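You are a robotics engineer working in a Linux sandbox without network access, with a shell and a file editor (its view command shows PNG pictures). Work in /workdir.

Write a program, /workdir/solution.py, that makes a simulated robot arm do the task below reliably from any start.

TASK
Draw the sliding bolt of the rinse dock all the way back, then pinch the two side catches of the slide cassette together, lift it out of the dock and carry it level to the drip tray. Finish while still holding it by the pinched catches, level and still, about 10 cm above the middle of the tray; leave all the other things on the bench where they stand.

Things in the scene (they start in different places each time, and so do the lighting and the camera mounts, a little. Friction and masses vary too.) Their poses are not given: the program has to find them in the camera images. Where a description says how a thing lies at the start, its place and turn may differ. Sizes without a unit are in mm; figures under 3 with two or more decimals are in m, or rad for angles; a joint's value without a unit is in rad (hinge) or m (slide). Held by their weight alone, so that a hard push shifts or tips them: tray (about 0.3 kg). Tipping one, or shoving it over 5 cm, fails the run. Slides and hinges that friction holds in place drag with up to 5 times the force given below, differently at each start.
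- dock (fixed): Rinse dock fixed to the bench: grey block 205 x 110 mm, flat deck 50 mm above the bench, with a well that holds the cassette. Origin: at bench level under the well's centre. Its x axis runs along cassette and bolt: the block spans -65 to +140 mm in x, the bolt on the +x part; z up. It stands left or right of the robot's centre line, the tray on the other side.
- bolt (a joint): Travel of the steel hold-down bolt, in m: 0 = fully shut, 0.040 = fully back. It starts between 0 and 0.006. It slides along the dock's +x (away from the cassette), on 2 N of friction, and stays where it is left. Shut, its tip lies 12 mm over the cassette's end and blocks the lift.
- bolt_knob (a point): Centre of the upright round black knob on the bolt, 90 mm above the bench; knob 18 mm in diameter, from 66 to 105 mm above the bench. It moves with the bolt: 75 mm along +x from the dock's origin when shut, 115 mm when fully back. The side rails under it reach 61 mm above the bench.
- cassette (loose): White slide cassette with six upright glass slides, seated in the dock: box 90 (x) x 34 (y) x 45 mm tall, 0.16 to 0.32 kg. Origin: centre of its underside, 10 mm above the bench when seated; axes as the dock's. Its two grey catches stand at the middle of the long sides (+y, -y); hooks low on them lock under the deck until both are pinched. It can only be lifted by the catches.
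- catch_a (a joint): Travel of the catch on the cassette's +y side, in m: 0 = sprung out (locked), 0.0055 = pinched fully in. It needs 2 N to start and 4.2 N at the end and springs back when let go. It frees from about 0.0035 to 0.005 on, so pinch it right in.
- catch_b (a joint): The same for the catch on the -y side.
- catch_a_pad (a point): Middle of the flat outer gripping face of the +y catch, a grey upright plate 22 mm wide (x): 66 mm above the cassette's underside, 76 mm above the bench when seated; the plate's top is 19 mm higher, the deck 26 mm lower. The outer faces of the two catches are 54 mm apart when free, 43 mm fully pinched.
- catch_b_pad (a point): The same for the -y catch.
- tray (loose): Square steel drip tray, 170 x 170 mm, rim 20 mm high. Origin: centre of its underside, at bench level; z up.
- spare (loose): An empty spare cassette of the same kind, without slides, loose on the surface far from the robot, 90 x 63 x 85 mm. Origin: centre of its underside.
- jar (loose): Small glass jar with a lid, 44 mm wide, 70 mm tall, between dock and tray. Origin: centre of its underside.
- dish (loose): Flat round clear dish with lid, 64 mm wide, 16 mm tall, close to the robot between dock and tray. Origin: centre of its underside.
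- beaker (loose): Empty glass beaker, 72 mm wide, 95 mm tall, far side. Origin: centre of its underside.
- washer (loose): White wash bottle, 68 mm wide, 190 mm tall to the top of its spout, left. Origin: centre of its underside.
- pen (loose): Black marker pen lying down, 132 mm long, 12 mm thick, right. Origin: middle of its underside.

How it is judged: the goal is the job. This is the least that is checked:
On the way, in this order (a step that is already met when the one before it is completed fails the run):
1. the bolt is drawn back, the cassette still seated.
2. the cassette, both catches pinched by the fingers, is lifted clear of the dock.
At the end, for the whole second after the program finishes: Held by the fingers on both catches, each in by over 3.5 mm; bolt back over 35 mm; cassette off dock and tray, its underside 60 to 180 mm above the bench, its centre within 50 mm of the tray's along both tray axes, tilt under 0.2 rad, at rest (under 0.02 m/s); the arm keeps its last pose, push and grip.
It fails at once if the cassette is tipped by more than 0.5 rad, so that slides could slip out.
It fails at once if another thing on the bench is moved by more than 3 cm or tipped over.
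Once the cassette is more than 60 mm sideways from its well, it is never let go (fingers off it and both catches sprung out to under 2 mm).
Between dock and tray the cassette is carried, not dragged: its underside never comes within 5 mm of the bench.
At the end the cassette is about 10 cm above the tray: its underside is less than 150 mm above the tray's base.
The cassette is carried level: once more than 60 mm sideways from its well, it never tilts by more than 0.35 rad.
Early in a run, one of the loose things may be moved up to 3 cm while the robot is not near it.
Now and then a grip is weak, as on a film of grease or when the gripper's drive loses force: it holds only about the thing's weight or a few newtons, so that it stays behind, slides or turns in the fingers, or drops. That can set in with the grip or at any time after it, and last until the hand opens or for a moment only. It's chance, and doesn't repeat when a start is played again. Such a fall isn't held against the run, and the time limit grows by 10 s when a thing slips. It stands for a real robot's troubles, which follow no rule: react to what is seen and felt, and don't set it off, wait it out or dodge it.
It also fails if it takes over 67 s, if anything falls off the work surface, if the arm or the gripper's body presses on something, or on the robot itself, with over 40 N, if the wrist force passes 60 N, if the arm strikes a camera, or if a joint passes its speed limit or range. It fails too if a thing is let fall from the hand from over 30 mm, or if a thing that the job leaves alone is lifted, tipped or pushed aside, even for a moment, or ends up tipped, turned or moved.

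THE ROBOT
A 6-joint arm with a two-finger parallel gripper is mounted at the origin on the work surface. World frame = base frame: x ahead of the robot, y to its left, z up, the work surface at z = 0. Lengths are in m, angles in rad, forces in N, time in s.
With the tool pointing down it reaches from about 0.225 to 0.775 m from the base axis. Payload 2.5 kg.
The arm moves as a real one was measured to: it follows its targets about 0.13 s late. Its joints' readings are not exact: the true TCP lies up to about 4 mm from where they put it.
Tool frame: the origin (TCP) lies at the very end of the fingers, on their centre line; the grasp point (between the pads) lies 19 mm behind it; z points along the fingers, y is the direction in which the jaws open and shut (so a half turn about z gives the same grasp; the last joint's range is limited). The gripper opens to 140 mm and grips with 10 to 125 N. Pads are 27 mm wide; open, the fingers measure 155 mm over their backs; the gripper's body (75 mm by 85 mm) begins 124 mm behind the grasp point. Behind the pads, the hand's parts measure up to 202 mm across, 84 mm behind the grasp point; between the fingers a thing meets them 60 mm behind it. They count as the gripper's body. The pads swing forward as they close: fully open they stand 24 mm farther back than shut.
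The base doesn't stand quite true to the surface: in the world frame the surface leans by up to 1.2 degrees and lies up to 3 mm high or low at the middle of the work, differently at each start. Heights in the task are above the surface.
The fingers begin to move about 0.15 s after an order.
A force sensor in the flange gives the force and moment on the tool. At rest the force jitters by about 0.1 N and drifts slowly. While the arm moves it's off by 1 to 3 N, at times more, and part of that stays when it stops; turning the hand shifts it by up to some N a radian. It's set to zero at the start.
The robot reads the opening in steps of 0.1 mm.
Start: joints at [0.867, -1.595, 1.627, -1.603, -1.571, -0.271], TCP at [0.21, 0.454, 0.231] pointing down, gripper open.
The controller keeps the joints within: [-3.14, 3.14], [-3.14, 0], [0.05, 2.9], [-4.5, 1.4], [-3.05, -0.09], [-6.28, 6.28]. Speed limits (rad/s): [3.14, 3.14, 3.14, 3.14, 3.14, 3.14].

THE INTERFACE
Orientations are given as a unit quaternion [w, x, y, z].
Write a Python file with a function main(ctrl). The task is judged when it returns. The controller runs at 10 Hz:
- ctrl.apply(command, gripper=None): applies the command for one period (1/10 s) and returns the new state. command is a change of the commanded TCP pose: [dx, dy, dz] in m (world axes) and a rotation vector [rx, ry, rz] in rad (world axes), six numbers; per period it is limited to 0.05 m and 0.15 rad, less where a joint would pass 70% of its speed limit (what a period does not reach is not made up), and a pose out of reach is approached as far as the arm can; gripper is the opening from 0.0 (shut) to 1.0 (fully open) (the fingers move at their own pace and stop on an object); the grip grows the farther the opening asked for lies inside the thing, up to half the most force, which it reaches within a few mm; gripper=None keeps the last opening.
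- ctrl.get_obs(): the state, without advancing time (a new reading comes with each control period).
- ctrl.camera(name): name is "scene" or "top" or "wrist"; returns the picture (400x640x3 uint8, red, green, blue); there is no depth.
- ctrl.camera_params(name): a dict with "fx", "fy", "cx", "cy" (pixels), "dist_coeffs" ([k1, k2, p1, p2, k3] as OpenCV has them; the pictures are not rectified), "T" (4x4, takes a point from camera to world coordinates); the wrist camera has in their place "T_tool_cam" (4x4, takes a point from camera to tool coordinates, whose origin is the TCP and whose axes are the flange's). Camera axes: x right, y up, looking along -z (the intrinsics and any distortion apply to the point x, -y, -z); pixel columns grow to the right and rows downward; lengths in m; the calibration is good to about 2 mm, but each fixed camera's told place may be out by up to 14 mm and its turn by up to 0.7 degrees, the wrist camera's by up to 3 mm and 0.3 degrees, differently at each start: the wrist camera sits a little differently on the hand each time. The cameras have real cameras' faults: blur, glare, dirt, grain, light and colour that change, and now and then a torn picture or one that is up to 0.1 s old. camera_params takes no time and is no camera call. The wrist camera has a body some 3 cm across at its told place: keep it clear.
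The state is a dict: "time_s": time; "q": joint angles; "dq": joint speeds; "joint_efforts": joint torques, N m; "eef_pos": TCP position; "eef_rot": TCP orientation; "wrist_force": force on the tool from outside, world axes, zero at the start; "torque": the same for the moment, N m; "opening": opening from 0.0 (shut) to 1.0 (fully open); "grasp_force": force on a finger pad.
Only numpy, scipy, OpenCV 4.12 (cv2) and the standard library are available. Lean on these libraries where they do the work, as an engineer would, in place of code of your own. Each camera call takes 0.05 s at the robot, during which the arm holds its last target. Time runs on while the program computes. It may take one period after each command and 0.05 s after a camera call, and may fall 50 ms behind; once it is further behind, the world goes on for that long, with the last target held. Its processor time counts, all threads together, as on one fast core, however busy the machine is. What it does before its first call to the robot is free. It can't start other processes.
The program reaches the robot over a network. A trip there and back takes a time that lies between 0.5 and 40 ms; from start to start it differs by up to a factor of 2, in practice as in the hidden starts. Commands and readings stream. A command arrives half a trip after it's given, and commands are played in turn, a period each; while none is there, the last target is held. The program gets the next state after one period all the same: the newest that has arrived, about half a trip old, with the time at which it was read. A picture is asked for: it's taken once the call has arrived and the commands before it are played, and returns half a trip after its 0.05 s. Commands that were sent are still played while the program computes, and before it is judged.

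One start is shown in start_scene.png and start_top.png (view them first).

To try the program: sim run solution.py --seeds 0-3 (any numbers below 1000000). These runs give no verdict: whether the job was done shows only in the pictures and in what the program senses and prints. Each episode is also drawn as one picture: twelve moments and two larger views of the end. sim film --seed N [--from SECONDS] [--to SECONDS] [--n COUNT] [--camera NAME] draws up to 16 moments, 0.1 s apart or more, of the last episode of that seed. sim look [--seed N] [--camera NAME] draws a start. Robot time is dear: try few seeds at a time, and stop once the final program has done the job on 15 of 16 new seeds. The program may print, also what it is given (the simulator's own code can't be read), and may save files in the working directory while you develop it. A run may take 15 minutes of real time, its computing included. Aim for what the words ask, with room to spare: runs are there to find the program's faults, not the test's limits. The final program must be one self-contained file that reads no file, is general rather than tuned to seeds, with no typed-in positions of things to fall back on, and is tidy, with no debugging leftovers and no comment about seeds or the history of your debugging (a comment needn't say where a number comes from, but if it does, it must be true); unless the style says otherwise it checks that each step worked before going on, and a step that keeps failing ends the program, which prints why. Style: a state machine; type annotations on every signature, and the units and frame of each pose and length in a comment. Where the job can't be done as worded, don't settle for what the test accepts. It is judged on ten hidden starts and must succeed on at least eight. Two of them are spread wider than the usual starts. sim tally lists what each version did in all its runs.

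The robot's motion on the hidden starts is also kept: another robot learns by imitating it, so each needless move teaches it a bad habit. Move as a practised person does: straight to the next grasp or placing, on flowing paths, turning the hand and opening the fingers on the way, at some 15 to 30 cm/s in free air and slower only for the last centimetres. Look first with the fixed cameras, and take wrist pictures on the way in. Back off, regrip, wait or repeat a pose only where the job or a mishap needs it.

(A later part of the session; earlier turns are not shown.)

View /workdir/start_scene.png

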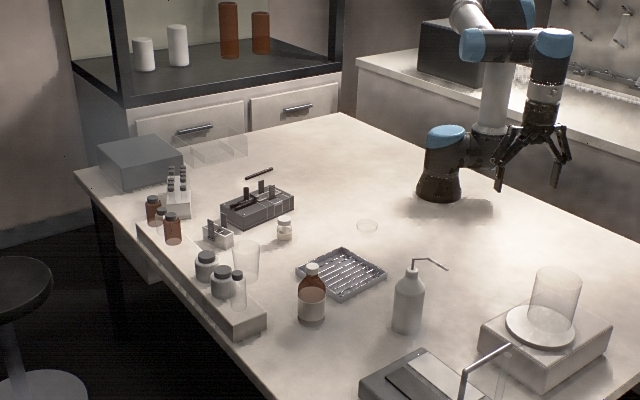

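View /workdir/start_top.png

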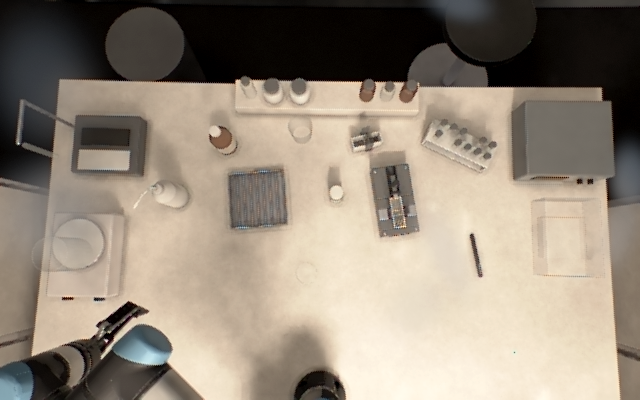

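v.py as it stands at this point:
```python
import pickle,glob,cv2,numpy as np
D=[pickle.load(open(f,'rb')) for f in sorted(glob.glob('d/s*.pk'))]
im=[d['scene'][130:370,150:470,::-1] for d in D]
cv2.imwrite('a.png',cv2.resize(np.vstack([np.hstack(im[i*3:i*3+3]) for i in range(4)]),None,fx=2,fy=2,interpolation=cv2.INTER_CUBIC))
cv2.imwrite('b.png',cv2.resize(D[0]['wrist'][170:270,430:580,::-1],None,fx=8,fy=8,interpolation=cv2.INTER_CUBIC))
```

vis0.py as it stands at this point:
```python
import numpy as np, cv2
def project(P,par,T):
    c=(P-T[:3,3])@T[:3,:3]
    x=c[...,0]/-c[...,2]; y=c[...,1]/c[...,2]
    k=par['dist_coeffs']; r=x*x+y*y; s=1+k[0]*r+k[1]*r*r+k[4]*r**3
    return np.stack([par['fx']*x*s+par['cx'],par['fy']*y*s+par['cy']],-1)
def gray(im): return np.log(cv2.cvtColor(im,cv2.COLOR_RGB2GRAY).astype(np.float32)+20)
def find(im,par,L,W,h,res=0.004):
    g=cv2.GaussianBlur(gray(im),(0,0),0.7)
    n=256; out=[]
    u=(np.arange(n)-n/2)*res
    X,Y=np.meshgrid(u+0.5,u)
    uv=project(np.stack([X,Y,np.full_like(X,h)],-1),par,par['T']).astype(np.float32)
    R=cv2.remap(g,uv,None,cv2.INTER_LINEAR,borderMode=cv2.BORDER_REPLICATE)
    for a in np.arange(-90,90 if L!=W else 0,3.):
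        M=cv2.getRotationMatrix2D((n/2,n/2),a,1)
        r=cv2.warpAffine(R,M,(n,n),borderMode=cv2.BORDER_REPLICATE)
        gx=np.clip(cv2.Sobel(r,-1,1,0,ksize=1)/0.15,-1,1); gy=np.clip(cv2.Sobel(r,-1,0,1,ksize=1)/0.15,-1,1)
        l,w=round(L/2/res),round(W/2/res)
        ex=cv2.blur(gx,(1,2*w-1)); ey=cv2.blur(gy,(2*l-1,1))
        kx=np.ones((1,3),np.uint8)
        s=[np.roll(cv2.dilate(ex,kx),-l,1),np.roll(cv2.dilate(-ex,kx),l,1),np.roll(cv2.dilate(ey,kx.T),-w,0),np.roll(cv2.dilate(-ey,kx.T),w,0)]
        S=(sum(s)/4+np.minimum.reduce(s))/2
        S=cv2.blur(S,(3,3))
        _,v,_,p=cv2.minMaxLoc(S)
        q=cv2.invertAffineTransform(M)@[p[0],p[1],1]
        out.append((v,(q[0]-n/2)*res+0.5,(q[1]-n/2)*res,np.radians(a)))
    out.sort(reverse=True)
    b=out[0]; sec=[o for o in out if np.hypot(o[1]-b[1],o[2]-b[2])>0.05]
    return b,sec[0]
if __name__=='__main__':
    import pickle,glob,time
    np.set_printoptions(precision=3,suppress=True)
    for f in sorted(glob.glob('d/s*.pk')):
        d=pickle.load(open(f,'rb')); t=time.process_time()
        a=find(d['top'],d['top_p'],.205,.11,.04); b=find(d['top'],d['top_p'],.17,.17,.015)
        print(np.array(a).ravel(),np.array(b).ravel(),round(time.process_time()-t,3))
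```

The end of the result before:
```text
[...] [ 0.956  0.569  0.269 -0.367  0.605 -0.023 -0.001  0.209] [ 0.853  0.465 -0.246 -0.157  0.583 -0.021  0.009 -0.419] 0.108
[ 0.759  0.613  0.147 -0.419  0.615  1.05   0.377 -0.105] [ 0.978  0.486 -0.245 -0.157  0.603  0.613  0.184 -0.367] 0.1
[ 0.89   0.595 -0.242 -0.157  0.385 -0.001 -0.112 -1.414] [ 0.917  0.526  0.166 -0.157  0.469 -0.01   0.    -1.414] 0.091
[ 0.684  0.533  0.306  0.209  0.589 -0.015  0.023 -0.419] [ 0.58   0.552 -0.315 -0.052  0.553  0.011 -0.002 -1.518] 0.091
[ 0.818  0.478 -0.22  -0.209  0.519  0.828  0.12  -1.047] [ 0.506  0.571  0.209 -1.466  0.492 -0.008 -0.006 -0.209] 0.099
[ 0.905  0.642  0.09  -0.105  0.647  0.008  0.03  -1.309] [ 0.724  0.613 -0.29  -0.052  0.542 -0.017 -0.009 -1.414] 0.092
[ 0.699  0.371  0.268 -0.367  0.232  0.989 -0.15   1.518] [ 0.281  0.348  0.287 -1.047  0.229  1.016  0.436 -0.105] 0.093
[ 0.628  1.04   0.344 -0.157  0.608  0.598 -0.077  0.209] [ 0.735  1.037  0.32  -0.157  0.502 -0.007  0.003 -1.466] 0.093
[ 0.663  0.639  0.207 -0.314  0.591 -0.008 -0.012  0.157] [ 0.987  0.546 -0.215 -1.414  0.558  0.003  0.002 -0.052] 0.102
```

```bash
cd /workdir; mkdir -p w; (sed '/^if __name__/,$d' vis0.py | sed 's/_,v,_,p=cv2.minMaxLoc(S)/S[cv2.warpAffine(((np.hypot(X,Y)<0.76)\&(X>0.25)).astype(np.uint8),M,(n,n))==0]=-1; _,v,_,p=cv2.minMaxLoc(S)/'; cat <<'E'
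import pickle,os
from scipy.spatial.transform import Rotation as Ro
def main(ctrl):
    o=ctrl.get_obs(); log=[]; pics=[]
    top=ctrl.camera('top'); 
    (v,x,y,a),_=find(top,ctrl.camera_params('top'),.205,.11,.04)
    print(v,x,y,a)
    q=o['eef_rot']; R=Ro.from_quat([*q[1:],q[0]]).as_matrix()
    st={'c':np.array([*o['eef_pos'],np.arctan2(R[1,0],R[0,0])])}
    def go(t,n,g,every=0):
        s0=st['c'].copy()
        for i in range(1,n+1):
            u=i/n; s=u*u*(3-2*u); c=s0+(t-s0)*s; d=c-st['c']; st['c']=c
            o=ctrl.apply([*d[:3],0,0,d[3]],g); log.append((c,o))
            if every and i%every==0: snap()
    def snap():
        o0=ctrl.get_obs(); im=ctrl.camera('wrist'); pics.append((im,o0,ctrl.get_obs(),len(log)))
    go(np.array([x,y,0.21,a]),22,0.0,4)
    go(st['c'].copy(),4,0.0); snap()
    go(np.array([x,y,0.13,a]),8,0.0,4)
    go(st['c'].copy(),4,0.0); snap()
    go(st['c'].copy(),10,0.55); snap()
    pickle.dump(dict(log=log,pics=pics,par=ctrl.camera_params('wrist'),g=(x,y,a)),open(f"w/{len(os.listdir('w')):03d}.pk",'wb'))
E
) > probe2.py; sim run probe2.py --seeds 0-2; cat > v.py <<'E'
import pickle,glob,cv2,numpy as np
np.set_printoptions(precision=4,suppress=True,linewidth=150)
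D=[pickle.load(open(f,'rb')) for f in sorted(glob.glob('w/*.pk'))]
cv2.imwrite('a.png',np.vstack([np.hstack([d['pics'][k][0][:,:,::-1] for d in D]) for k in (3,5,8,9)]))
d=D[0]
for c,o in d['log']: print(round(o['time_s'],3),c,o['eef_pos'],o['wrist_force'],round(o['opening']*140,1),round(o['grasp_force'],1))
for p in d['pics']: print(p[1]['time_s'],p[2]['time_s'],p[3])
E
python3 v.py
```

View /workdir/a.png

```text
seed 0: ran (7.05 s, 0.09 s of it while the program computed)
  peaks (forces smoothed over 0.04 s; joint_speed as a share of its limit): {'wrist_N': 2.19, 'joint_speed': 0.16}
  printed:
    0.5040410757064819 0.5347932462720271 0.22257904217121177 -0.2617993877991494
seed 1: ran (6.97 s, 0.12 s of it while the program computed)
  peaks (forces smoothed over 0.04 s; joint_speed as a share of its limit): {'wrist_N': 3.88, 'joint_speed': 0.36}
  printed:
    0.7509163618087769 0.5903451984390041 -0.17954872630853436 0.3665191429188092
seed 2: ran (7.03 s, 0.09 s of it while the program computed)
  peaks (forces smoothed over 0.04 s; joint_speed as a share of its limit): {'wrist_N': 2.79, 'joint_speed': 0.2}
  printed:
    0.758511483669281 0.6134085958899186 0.14654177008033298 -0.4188790204786391
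seed 0 drawn, picture: /workdir/pics/film_15_0.png
seed 1 drawn, picture: /workdir/pics/film_15_1.png
seed 2 drawn, picture: /workdir/pics/film_15_2.png
3 run
0.258 [0.2121 0.4521 0.231  1.1287] [0.2098 0.4538 0.2312] [-0.164  -0.0618 -0.1874] 140.0 0.0
0.358 [0.2191 0.4467 0.2307 1.1017] [0.2114 0.4526 0.2311] [-0.9584 -0.0657 -0.5474] 136.0 0.0
0.458 [0.2302 0.4383 0.2301 1.0591] [0.2163 0.4489 0.2309] [-0.9191  0.5432 -1.2546] 111.4 0.0
0.558 [0.2449 0.4271 0.2293 1.0023] [0.2253 0.4422 0.2304] [-0.6762  1.4701 -0.2421] 86.4 0.0
0.733 [0.2628 0.4135 0.2284 0.9333] [0.2431 0.4286 0.2295] [-1.58   -0.3185 -0.3369] 42.6 0.0
0.833 [0.2834 0.3978 0.2273 0.8538] [0.2555 0.4193 0.2289] [-1.9072 -0.7324  0.8104] 17.7 0.0
0.933 [0.3063 0.3804 0.2261 0.7655] [0.2737 0.4057 0.2279] [-1.7317 -1.2214 -0.3573] 0.1 0.0
1.033 [0.331  0.3615 0.2248 0.6701] [0.2952 0.3895 0.2268] [-0.4939 -0.6271  0.9421] 0.0 0.0
1.208 [0.3571 0.3417 0.2234 0.5695] [0.3278 0.3645 0.225 ] [-3.5336  0.0136  0.1407] 0.0 0.0
1.308 [0.3841 0.3211 0.222  0.4654] [0.3462 0.3506 0.2241] [-1.9313 -1.4438 -0.6605] 0.0 0.0
1.408 [0.4115 0.3002 0.2206 0.3596] [0.371  0.3321 0.2228] [-0.3237 -2.7553 -2.3926] 0.0 0.0
1.508 [0.439  0.2793 0.2191 0.2537] [0.3978 0.3118 0.2215] [-0.4116 -0.8221 -1.905 ] 0.0 0.0
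1.683 [0.466  0.2588 0.2177 0.1496] [0.4351 0.2827 0.2193] [-2.5581 -0.2964 -1.0769] 0.0 0.0
1.783 [0.4921 0.2389 0.2164 0.049 ] [0.4545 0.2682 0.2186] [-2.0091  0.241  -1.2578] 0.0 0.0
1.883 [ 0.5168  0.2201  0.2151 -0.0463] [0.4791 0.2497 0.2173] [-1.3514 -0.6634  1.5499] 0.0 0.0
1.983 [ 0.5397  0.2027  0.2139 -0.1346] [0.504  0.2307 0.216 ] [-2.6581 -0.0376 -0.9287] 0.0 0.0
2.158 [ 0.5603  0.187   0.2128 -0.2142] [0.5362 0.2055 0.2139] [-2.2997 -0.0323 -0.0942] 0.0 0.0
2.258 [ 0.5782  0.1733  0.2118 -0.2832] [0.5513 0.1942 0.2135] [-2.1185 -0.8645  0.1909] 0.0 0.0
2.358 [ 0.5929  0.1621  0.2111 -0.3399] [0.5689 0.1809 0.2126] [-1.5175 -0.5525 -0.4567] 0.0 0.0
2.458 [ 0.604   0.1537  0.2105 -0.3826] [0.5848 0.1686 0.2116] [-2.5245 -2.1214 -1.1916] 0.0 0.0
2.642 [ 0.611   0.1484  0.2101 -0.4095] [0.6023 0.155  0.2105] [-1.9166 -1.3381 -0.5392] 0.0 0.0
2.742 [ 0.6134  0.1465  0.21   -0.4189] [0.6077 0.151  0.2104] [-0.86   -0.0799 -0.8609] 0.0 0.0
2.842 [ 0.6134  0.1465  0.21   -0.4189] [0.6115 0.148  0.2101] [-2.122  -1.2271 -1.3424] 0.0 0.0
2.942 [ 0.6134  0.1465  0.21   -0.4189] [0.613  0.1468 0.21  ] [-2.2049 -0.588  -1.1207] 0.0 0.0
3.042 [ 0.6134  0.1465  0.21   -0.4189] [0.6133 0.1466 0.21  ] [-1.9968 -0.8866 -0.5767] 0.0 0.0
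3.142 [ 0.6134  0.1465  0.21   -0.4189] [0.6134 0.1465 0.21  ] [-2.0829 -1.1598 -0.7014] 0.0 0.0
3.317 [ 0.6134  0.1465  0.2066 -0.4189] [0.6135 0.1465 0.2099] [-1.9033 -1.2285  0.1841] 0.0 0.0
3.417 [ 0.6134  0.1465  0.1975 -0.4189] [0.6135 0.1465 0.2077] [-1.3042 -0.9795  0.6665] 0.0 0.0
3.517 [ 0.6134  0.1465  0.1847 -0.4189] [0.6136 0.1466 0.2014] [-0.8418 -0.6484  1.7052] 0.0 0.0
3.617 [ 0.6134  0.1465  0.17   -0.4189] [0.6137 0.1466 0.1908] [-2.3192 -2.2406  1.0807] 0.0 0.0
3.792 [ 0.6134  0.1465  0.1553 -0.4189] [0.6134 0.1465 0.1719] [-2.1782 -0.9428  1.7044] 0.0 0.0
3.892 [ 0.6134  0.1465  0.1425 -0.4189] [0.6137 0.1465 0.1619] [-1.7738 -0.5616  1.0888] 0.0 0.0
3.992 [ 0.6134  0.1465  0.1334 -0.4189] [0.6135 0.1466 0.1493] [-0.9915 -0.1899  0.1113] 0.0 0.0
4.092 [ 0.6134  0.1465  0.13   -0.4189] [0.6134 0.1465 0.1389] [-0.9543 -1.5824 -0.2699] 0.0 0.0
4.267 [ 0.6134  0.1465  0.13   -0.4189] [0.6133 0.1465 0.1309] [-1.0049 -0.7959  0.161 ] 0.0 0.0
4.367 [ 0.6134  0.1465  0.13   -0.4189] [0.6134 0.1465 0.1302] [-0.8796 -0.9577  0.6671] 0.0 0.0
4.467 [ 0.6134  0.1465  0.13   -0.4189] [0.6134 0.1466 0.13  ] [-0.5656 -0.506   0.9402] 0.0 0.0
4.567 [ 0.6134  0.1465  0.13   -0.4189] [0.6134 0.1466 0.13  ] [-0.563  -0.5376  1.1048] 0.0 0.0
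4.742 [ 0.6134  0.1465  0.13   -0.4189] [0.6134 0.1466 0.13  ] [-0.6126 -0.5612  1.006 ] 0.0 0.0
4.842 [ 0.6134  0.1465  0.13   -0.4189] [0.6134 0.1465 0.13  ] [-0.4203 -0.3657  1.0989] 4.1 0.0
4.942 [ 0.6134  0.1465  0.13   -0.4189] [0.6134 0.1466 0.13  ] [-0.4364 -0.5645  1.2822] 28.6 0.0
5.042 [ 0.6134  0.1465  0.13   -0.4189] [0.6134 0.1465 0.13  ] [-0.613  -0.5231  1.0813] 53.6 0.0
5.142 [ 0.6134  0.1465  0.13   -0.4189] [0.6134 0.1466 0.1301] [-0.446  -0.5959  1.519 ] 76.2 0.0
5.242 [ 0.6134  0.1465  0.13   -0.4189] [0.6134 0.1465 0.13  ] [-0.5411 -0.5285  1.0276] 76.9 0.0
5.342 [ 0.6134  0.1465  0.13   -0.4189] [0.6135 0.1465 0.13  ] [-0.6107 -0.6052  1.2843] 76.9 0.0
5.442 [ 0.6134  0.1465  0.13   -0.4189] [0.6134 0.1465 0.1301] [-0.5513 -0.4426  1.3624] 76.9 0.0
5.542 [ 0.6134  0.1465  0.13   -0.4189] [0.6134 0.1466 0.13  ] [-0.7154 -0.5644  1.1895] 76.9 0.0
5.642 [ 0.6134  0.1465  0.13   -0.4189] [0.6134 0.1466 0.13  ] [-0.4568 -0.4457  1.4325] 76.9 0.0
0.5583 0.6333 4
1.0333 1.1083 8
1.5083 1.5833 12
1.9833 2.0583 16
2.4583 2.5417 20
3.1417 3.2167 26
3.6167 3.6917 30
4.0917 4.1667 34
4.5667 4.6417 38
5.6417 5.725 48
```

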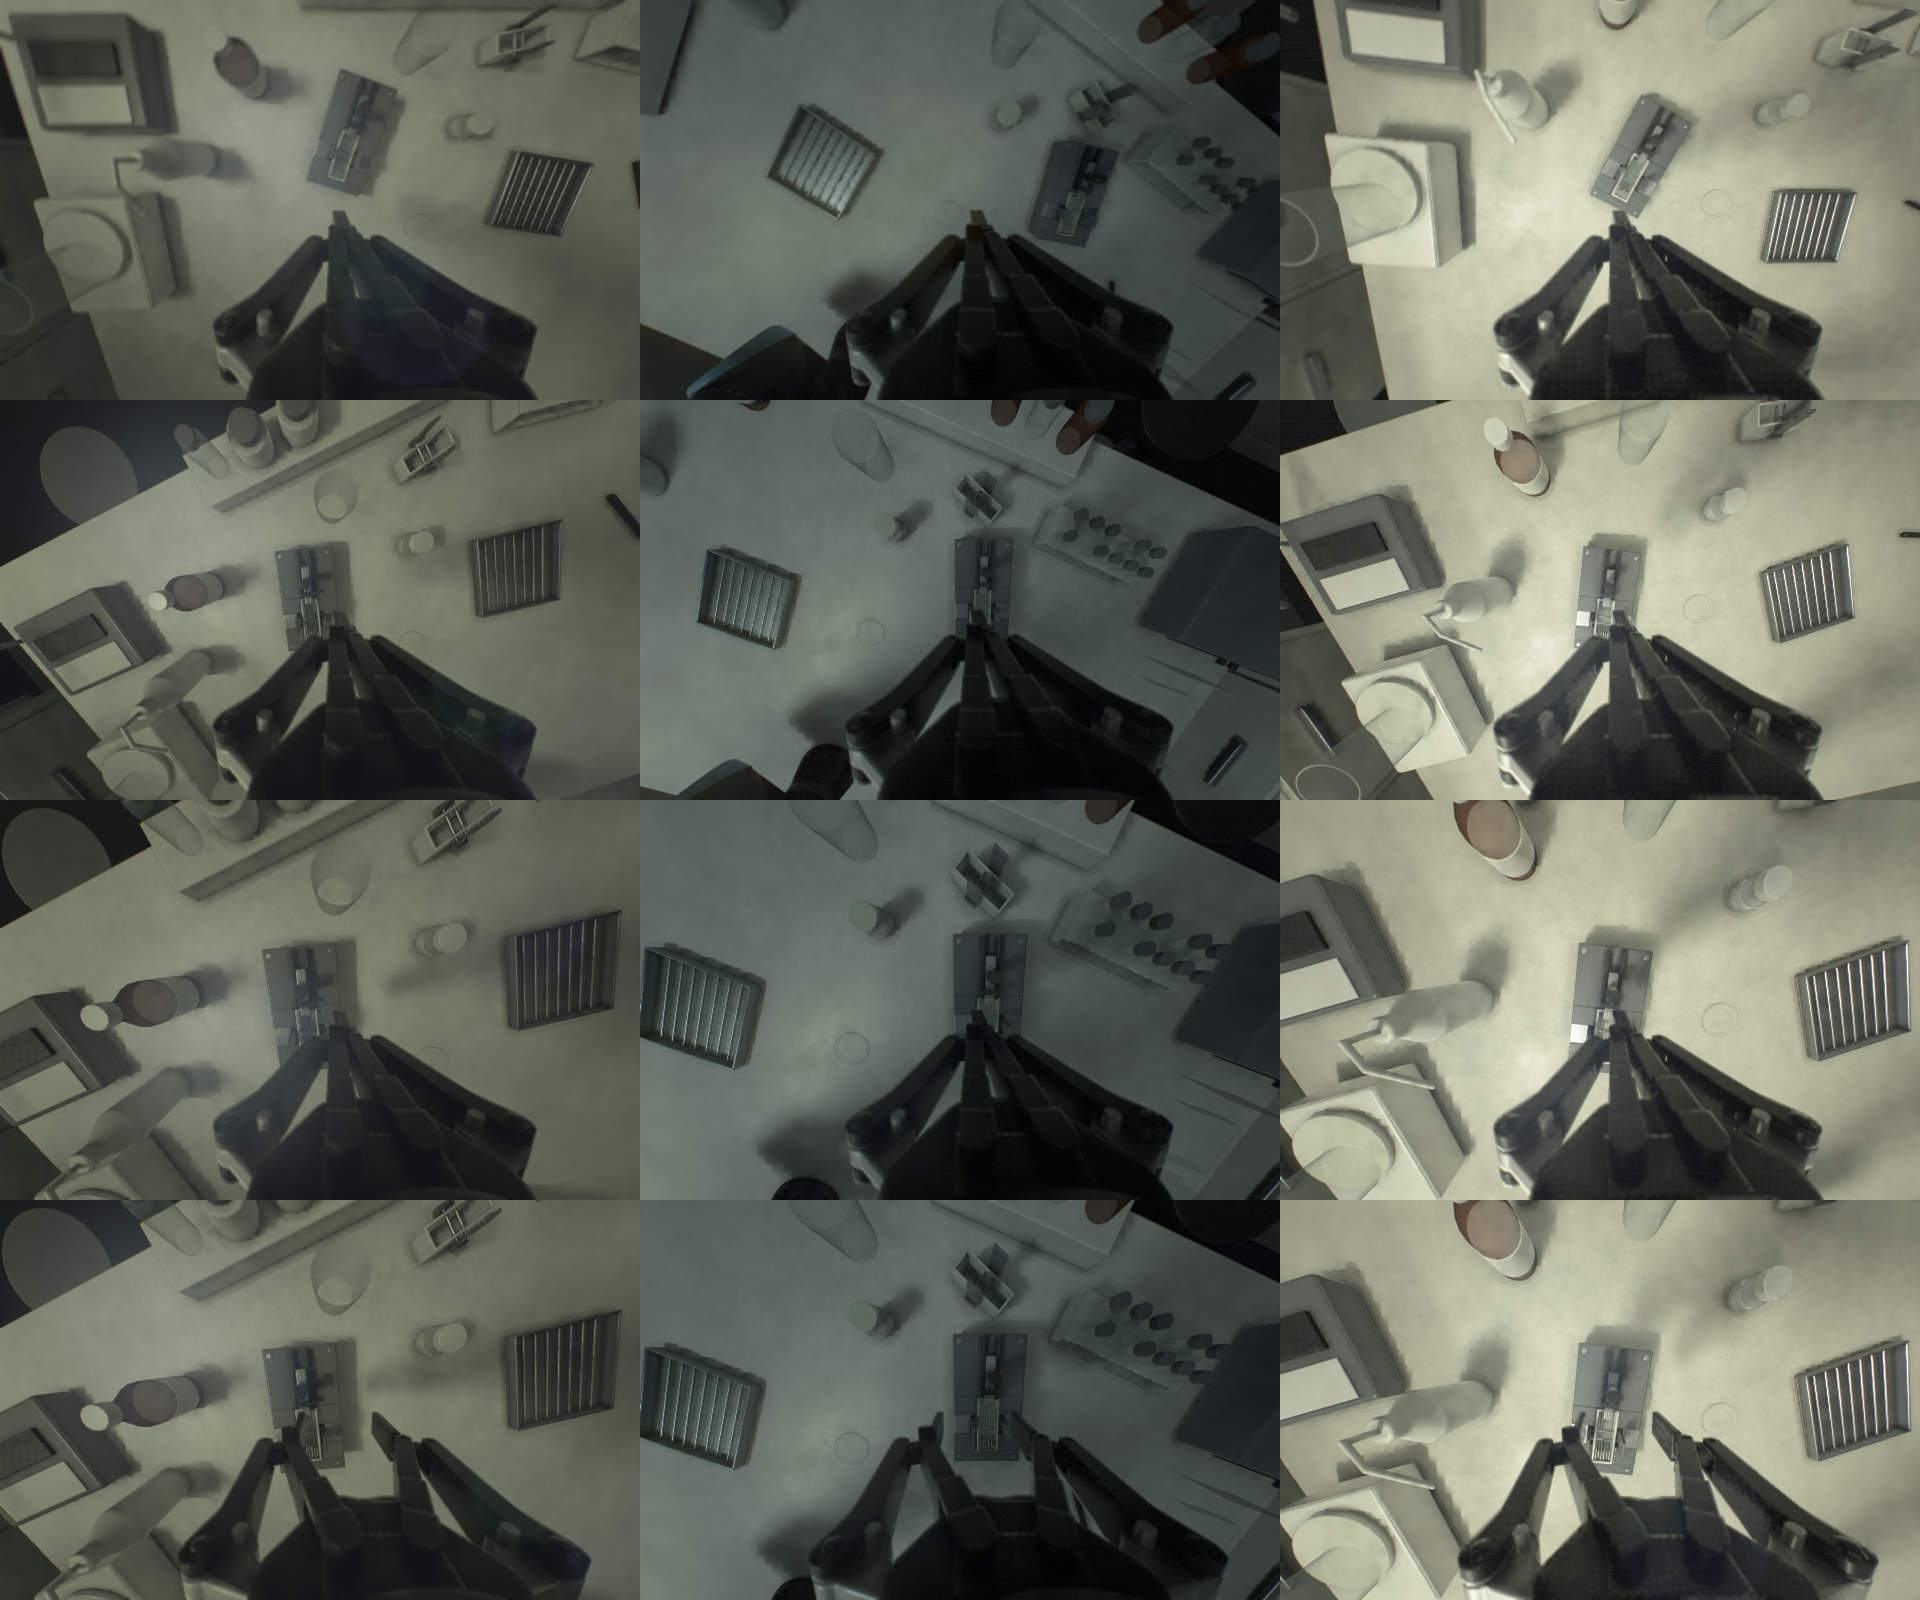

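```bash
cd /workdir; cat > v.py <<'E'
import pickle,glob,cv2,numpy as np
D=[pickle.load(open(f,'rb')) for f in sorted(glob.glob('w/*.pk'))]
def z(im):
    c=im[120:290,250:400,::-1].astype(float); c=np.clip(c/np.percentile(c,97)*240,0,255).astype(np.uint8)
    return cv2.resize(c,None,fx=4.5,fy=4.5,interpolation=cv2.INTER_CUBIC)
cv2.imwrite('a.png',np.vstack([np.hstack([z(d['pics'][k][0]) for d in D]) for k in (5,9)]))
E
python3 v.py
```

View /workdir/a.png

View /workdir/pics/film_15_0.png

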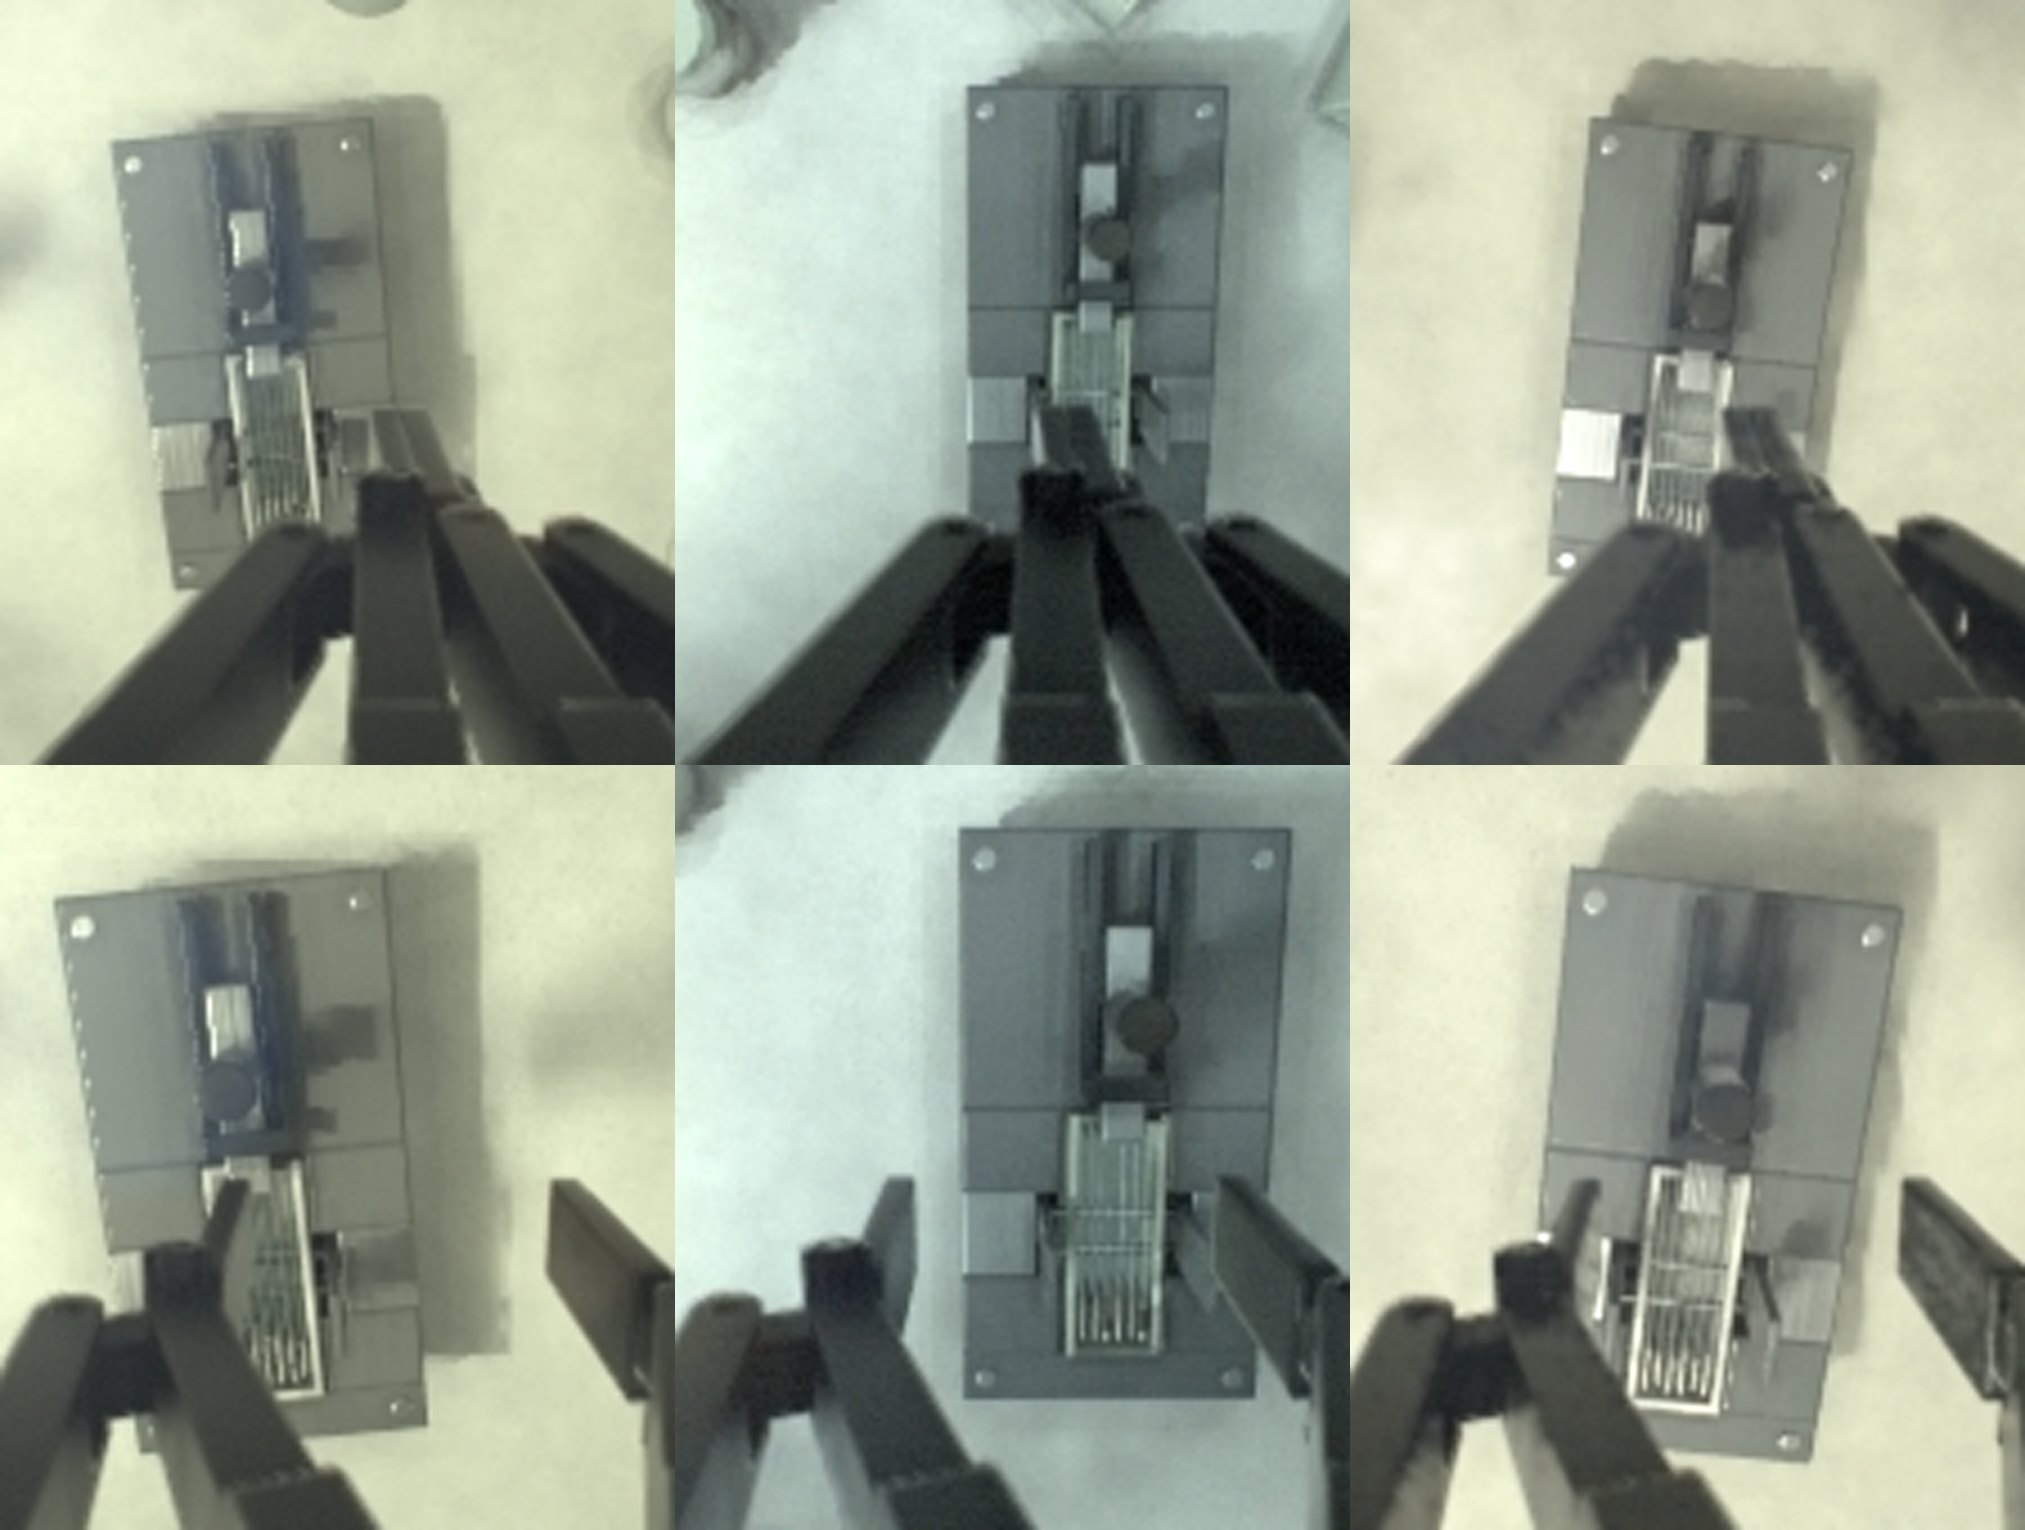

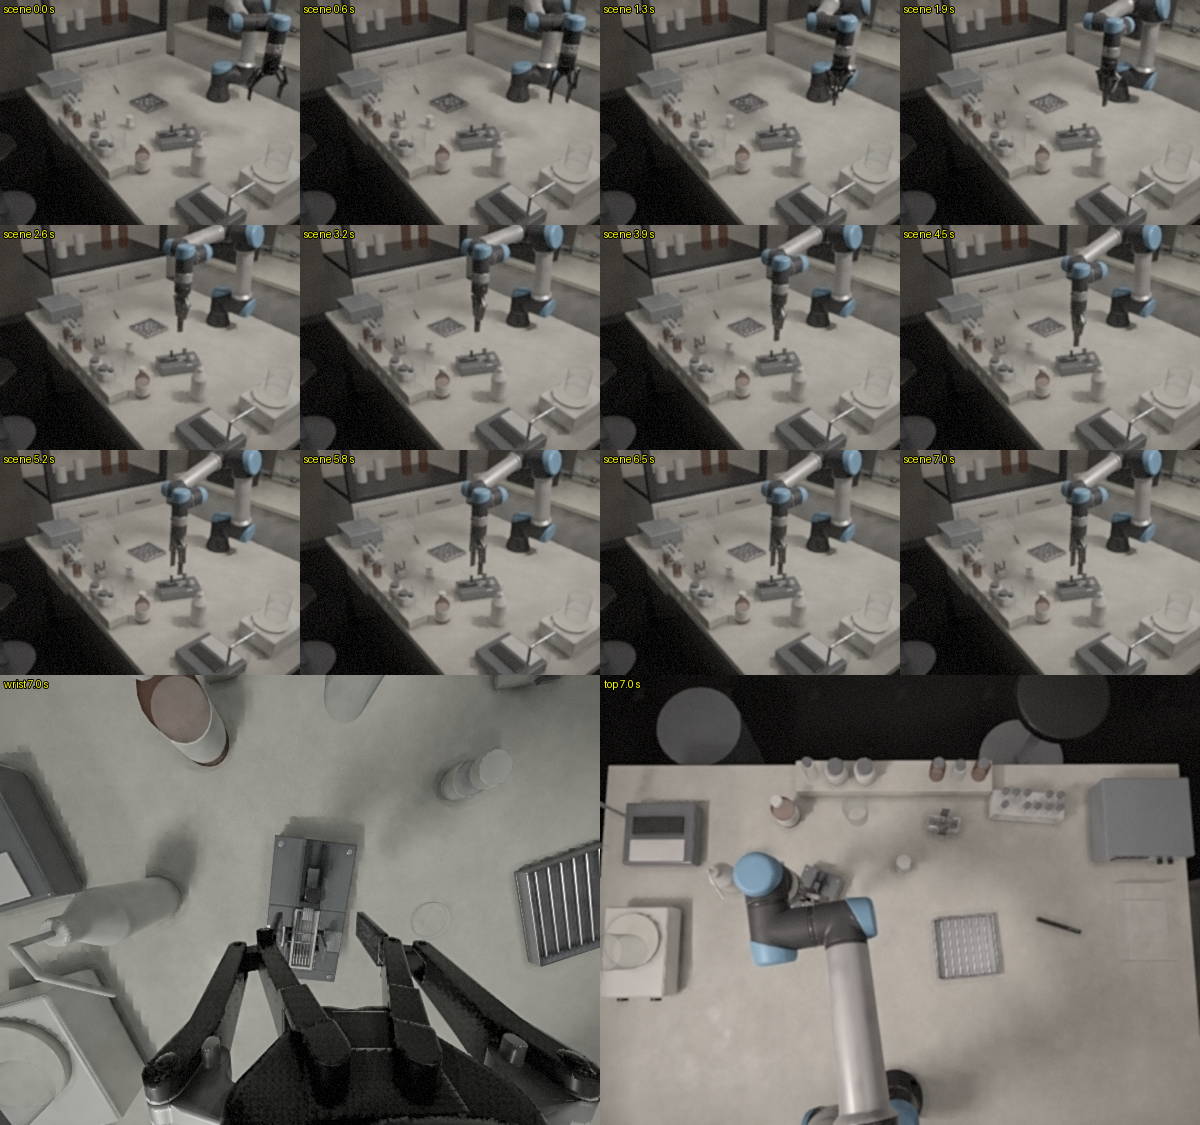

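```bash
cd /workdir; cat > m.py <<'E'
import pickle,glob,cv2,numpy as np
from vis0 import project
from scipy.spatial.transform import Rotation as Ro
from scipy.optimize import least_squares
D=[pickle.load(open(f,'rb')) for f in sorted(glob.glob('w/*.pk'))]
C=[[(55,899),(387,866),(427,1426),None],[(960-675,828),(1292-675,828),(1254-675,1397),(963-675,1397)],[(1572-1350,868),(1901-1350,908),(1811-1350,1463),None]]
P=np.array([[.14,.055,.05],[.14,-.055,.05],[-.065,-.055,.05],[-.065,.055,.05]])
def w(p,P): return P@Ro.from_rotvec([0,0,p[3]]).as_matrix().T+p[:3]
out=[]
for d,c in zip(D,C):
    im,_,o,_=d['pics'][9]; q=o['eef_rot']; T=np.eye(4); T[:3,:3]=Ro.from_quat([*q[1:],q[0]]).as_matrix(); T[:3,3]=o['eef_pos']; T=T@d['par']['T_tool_cam']
    k=[i for i in range(4) if c[i]]; uv=(np.array([c[i] for i in k])-[0,765]+.5)/4.5-.5+[250,120]
    r=least_squares(lambda p:(project(w(p,P[k]),d['par'],T)-uv).ravel(),[*d['g'][:2],0,d['g'][2]]); print(r.x,r.fun.round(2),d['g'])
    Y,X=np.meshgrid(np.arange(70,-70,-.2),np.arange(150,-75,-.2))
    for h in (.05,):
        m=project(w(r.x,np.stack([X/1e3,Y/1e3,X*0+h],-1)),d['par'],T).astype(np.float32)
        g=cv2.remap(im[:,:,::-1],m,None,cv2.INTER_CUBIC).astype(float); g=np.clip(g/np.percentile(g,97)*240,0,255).astype(np.uint8)
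        for x in range(-70,150,10): cv2.putText(g,str(x),(0,(150-x)*5+4),0,.4,(0,0,255)); cv2.line(g,(30,(150-x)*5),(45,(150-x)*5),(0,0,255))
        for y in range(-60,70,10): cv2.putText(g,str(y),((70-y)*5-10,12),0,.4,(0,0,255)); cv2.line(g,((70-y)*5,15),((70-y)*5,30),(0,0,255))
        out.append(g)
    print('cam in dock',(T[:3,3]-r.x[:3])@Ro.from_rotvec([0,0,r.x[3]]).as_matrix())
cv2.imwrite('a.png',np.hstack(out))
E
python3 m.py
```

View /workdir/a.png

```text
[ 0.58389464  0.20233352  0.00314039 -0.32579904] [ 0.13 -0.16 -0.21  0.08  0.09  0.09] (np.float64(0.6134085958899186), np.float64(0.14654177008033298), np.float64(-0.4188790204786391))
cam in dock [ 0.1198791  -0.03139446  0.35125562]
[ 0.56788311 -0.21343658  0.00114401  0.36654473] [-0.3   0.05  0.29  0.08 -0.09 -0.07  0.09 -0.08] (np.float64(0.5903451984390041), np.float64(-0.17954872630853436), np.float64(0.3665191429188092))
cam in dock [0.10562289 0.04291213 0.35324467]
[ 0.4883438   0.24830835  0.00617276 -0.37603096] [-0.37  0.14  0.45  0.08 -0.09 -0.26] (np.float64(0.5347932462720271), np.float64(0.22257904217121177), np.float64(-0.2617993877991494))
cam in dock [0.12259618 0.02013998 0.34823736]
```

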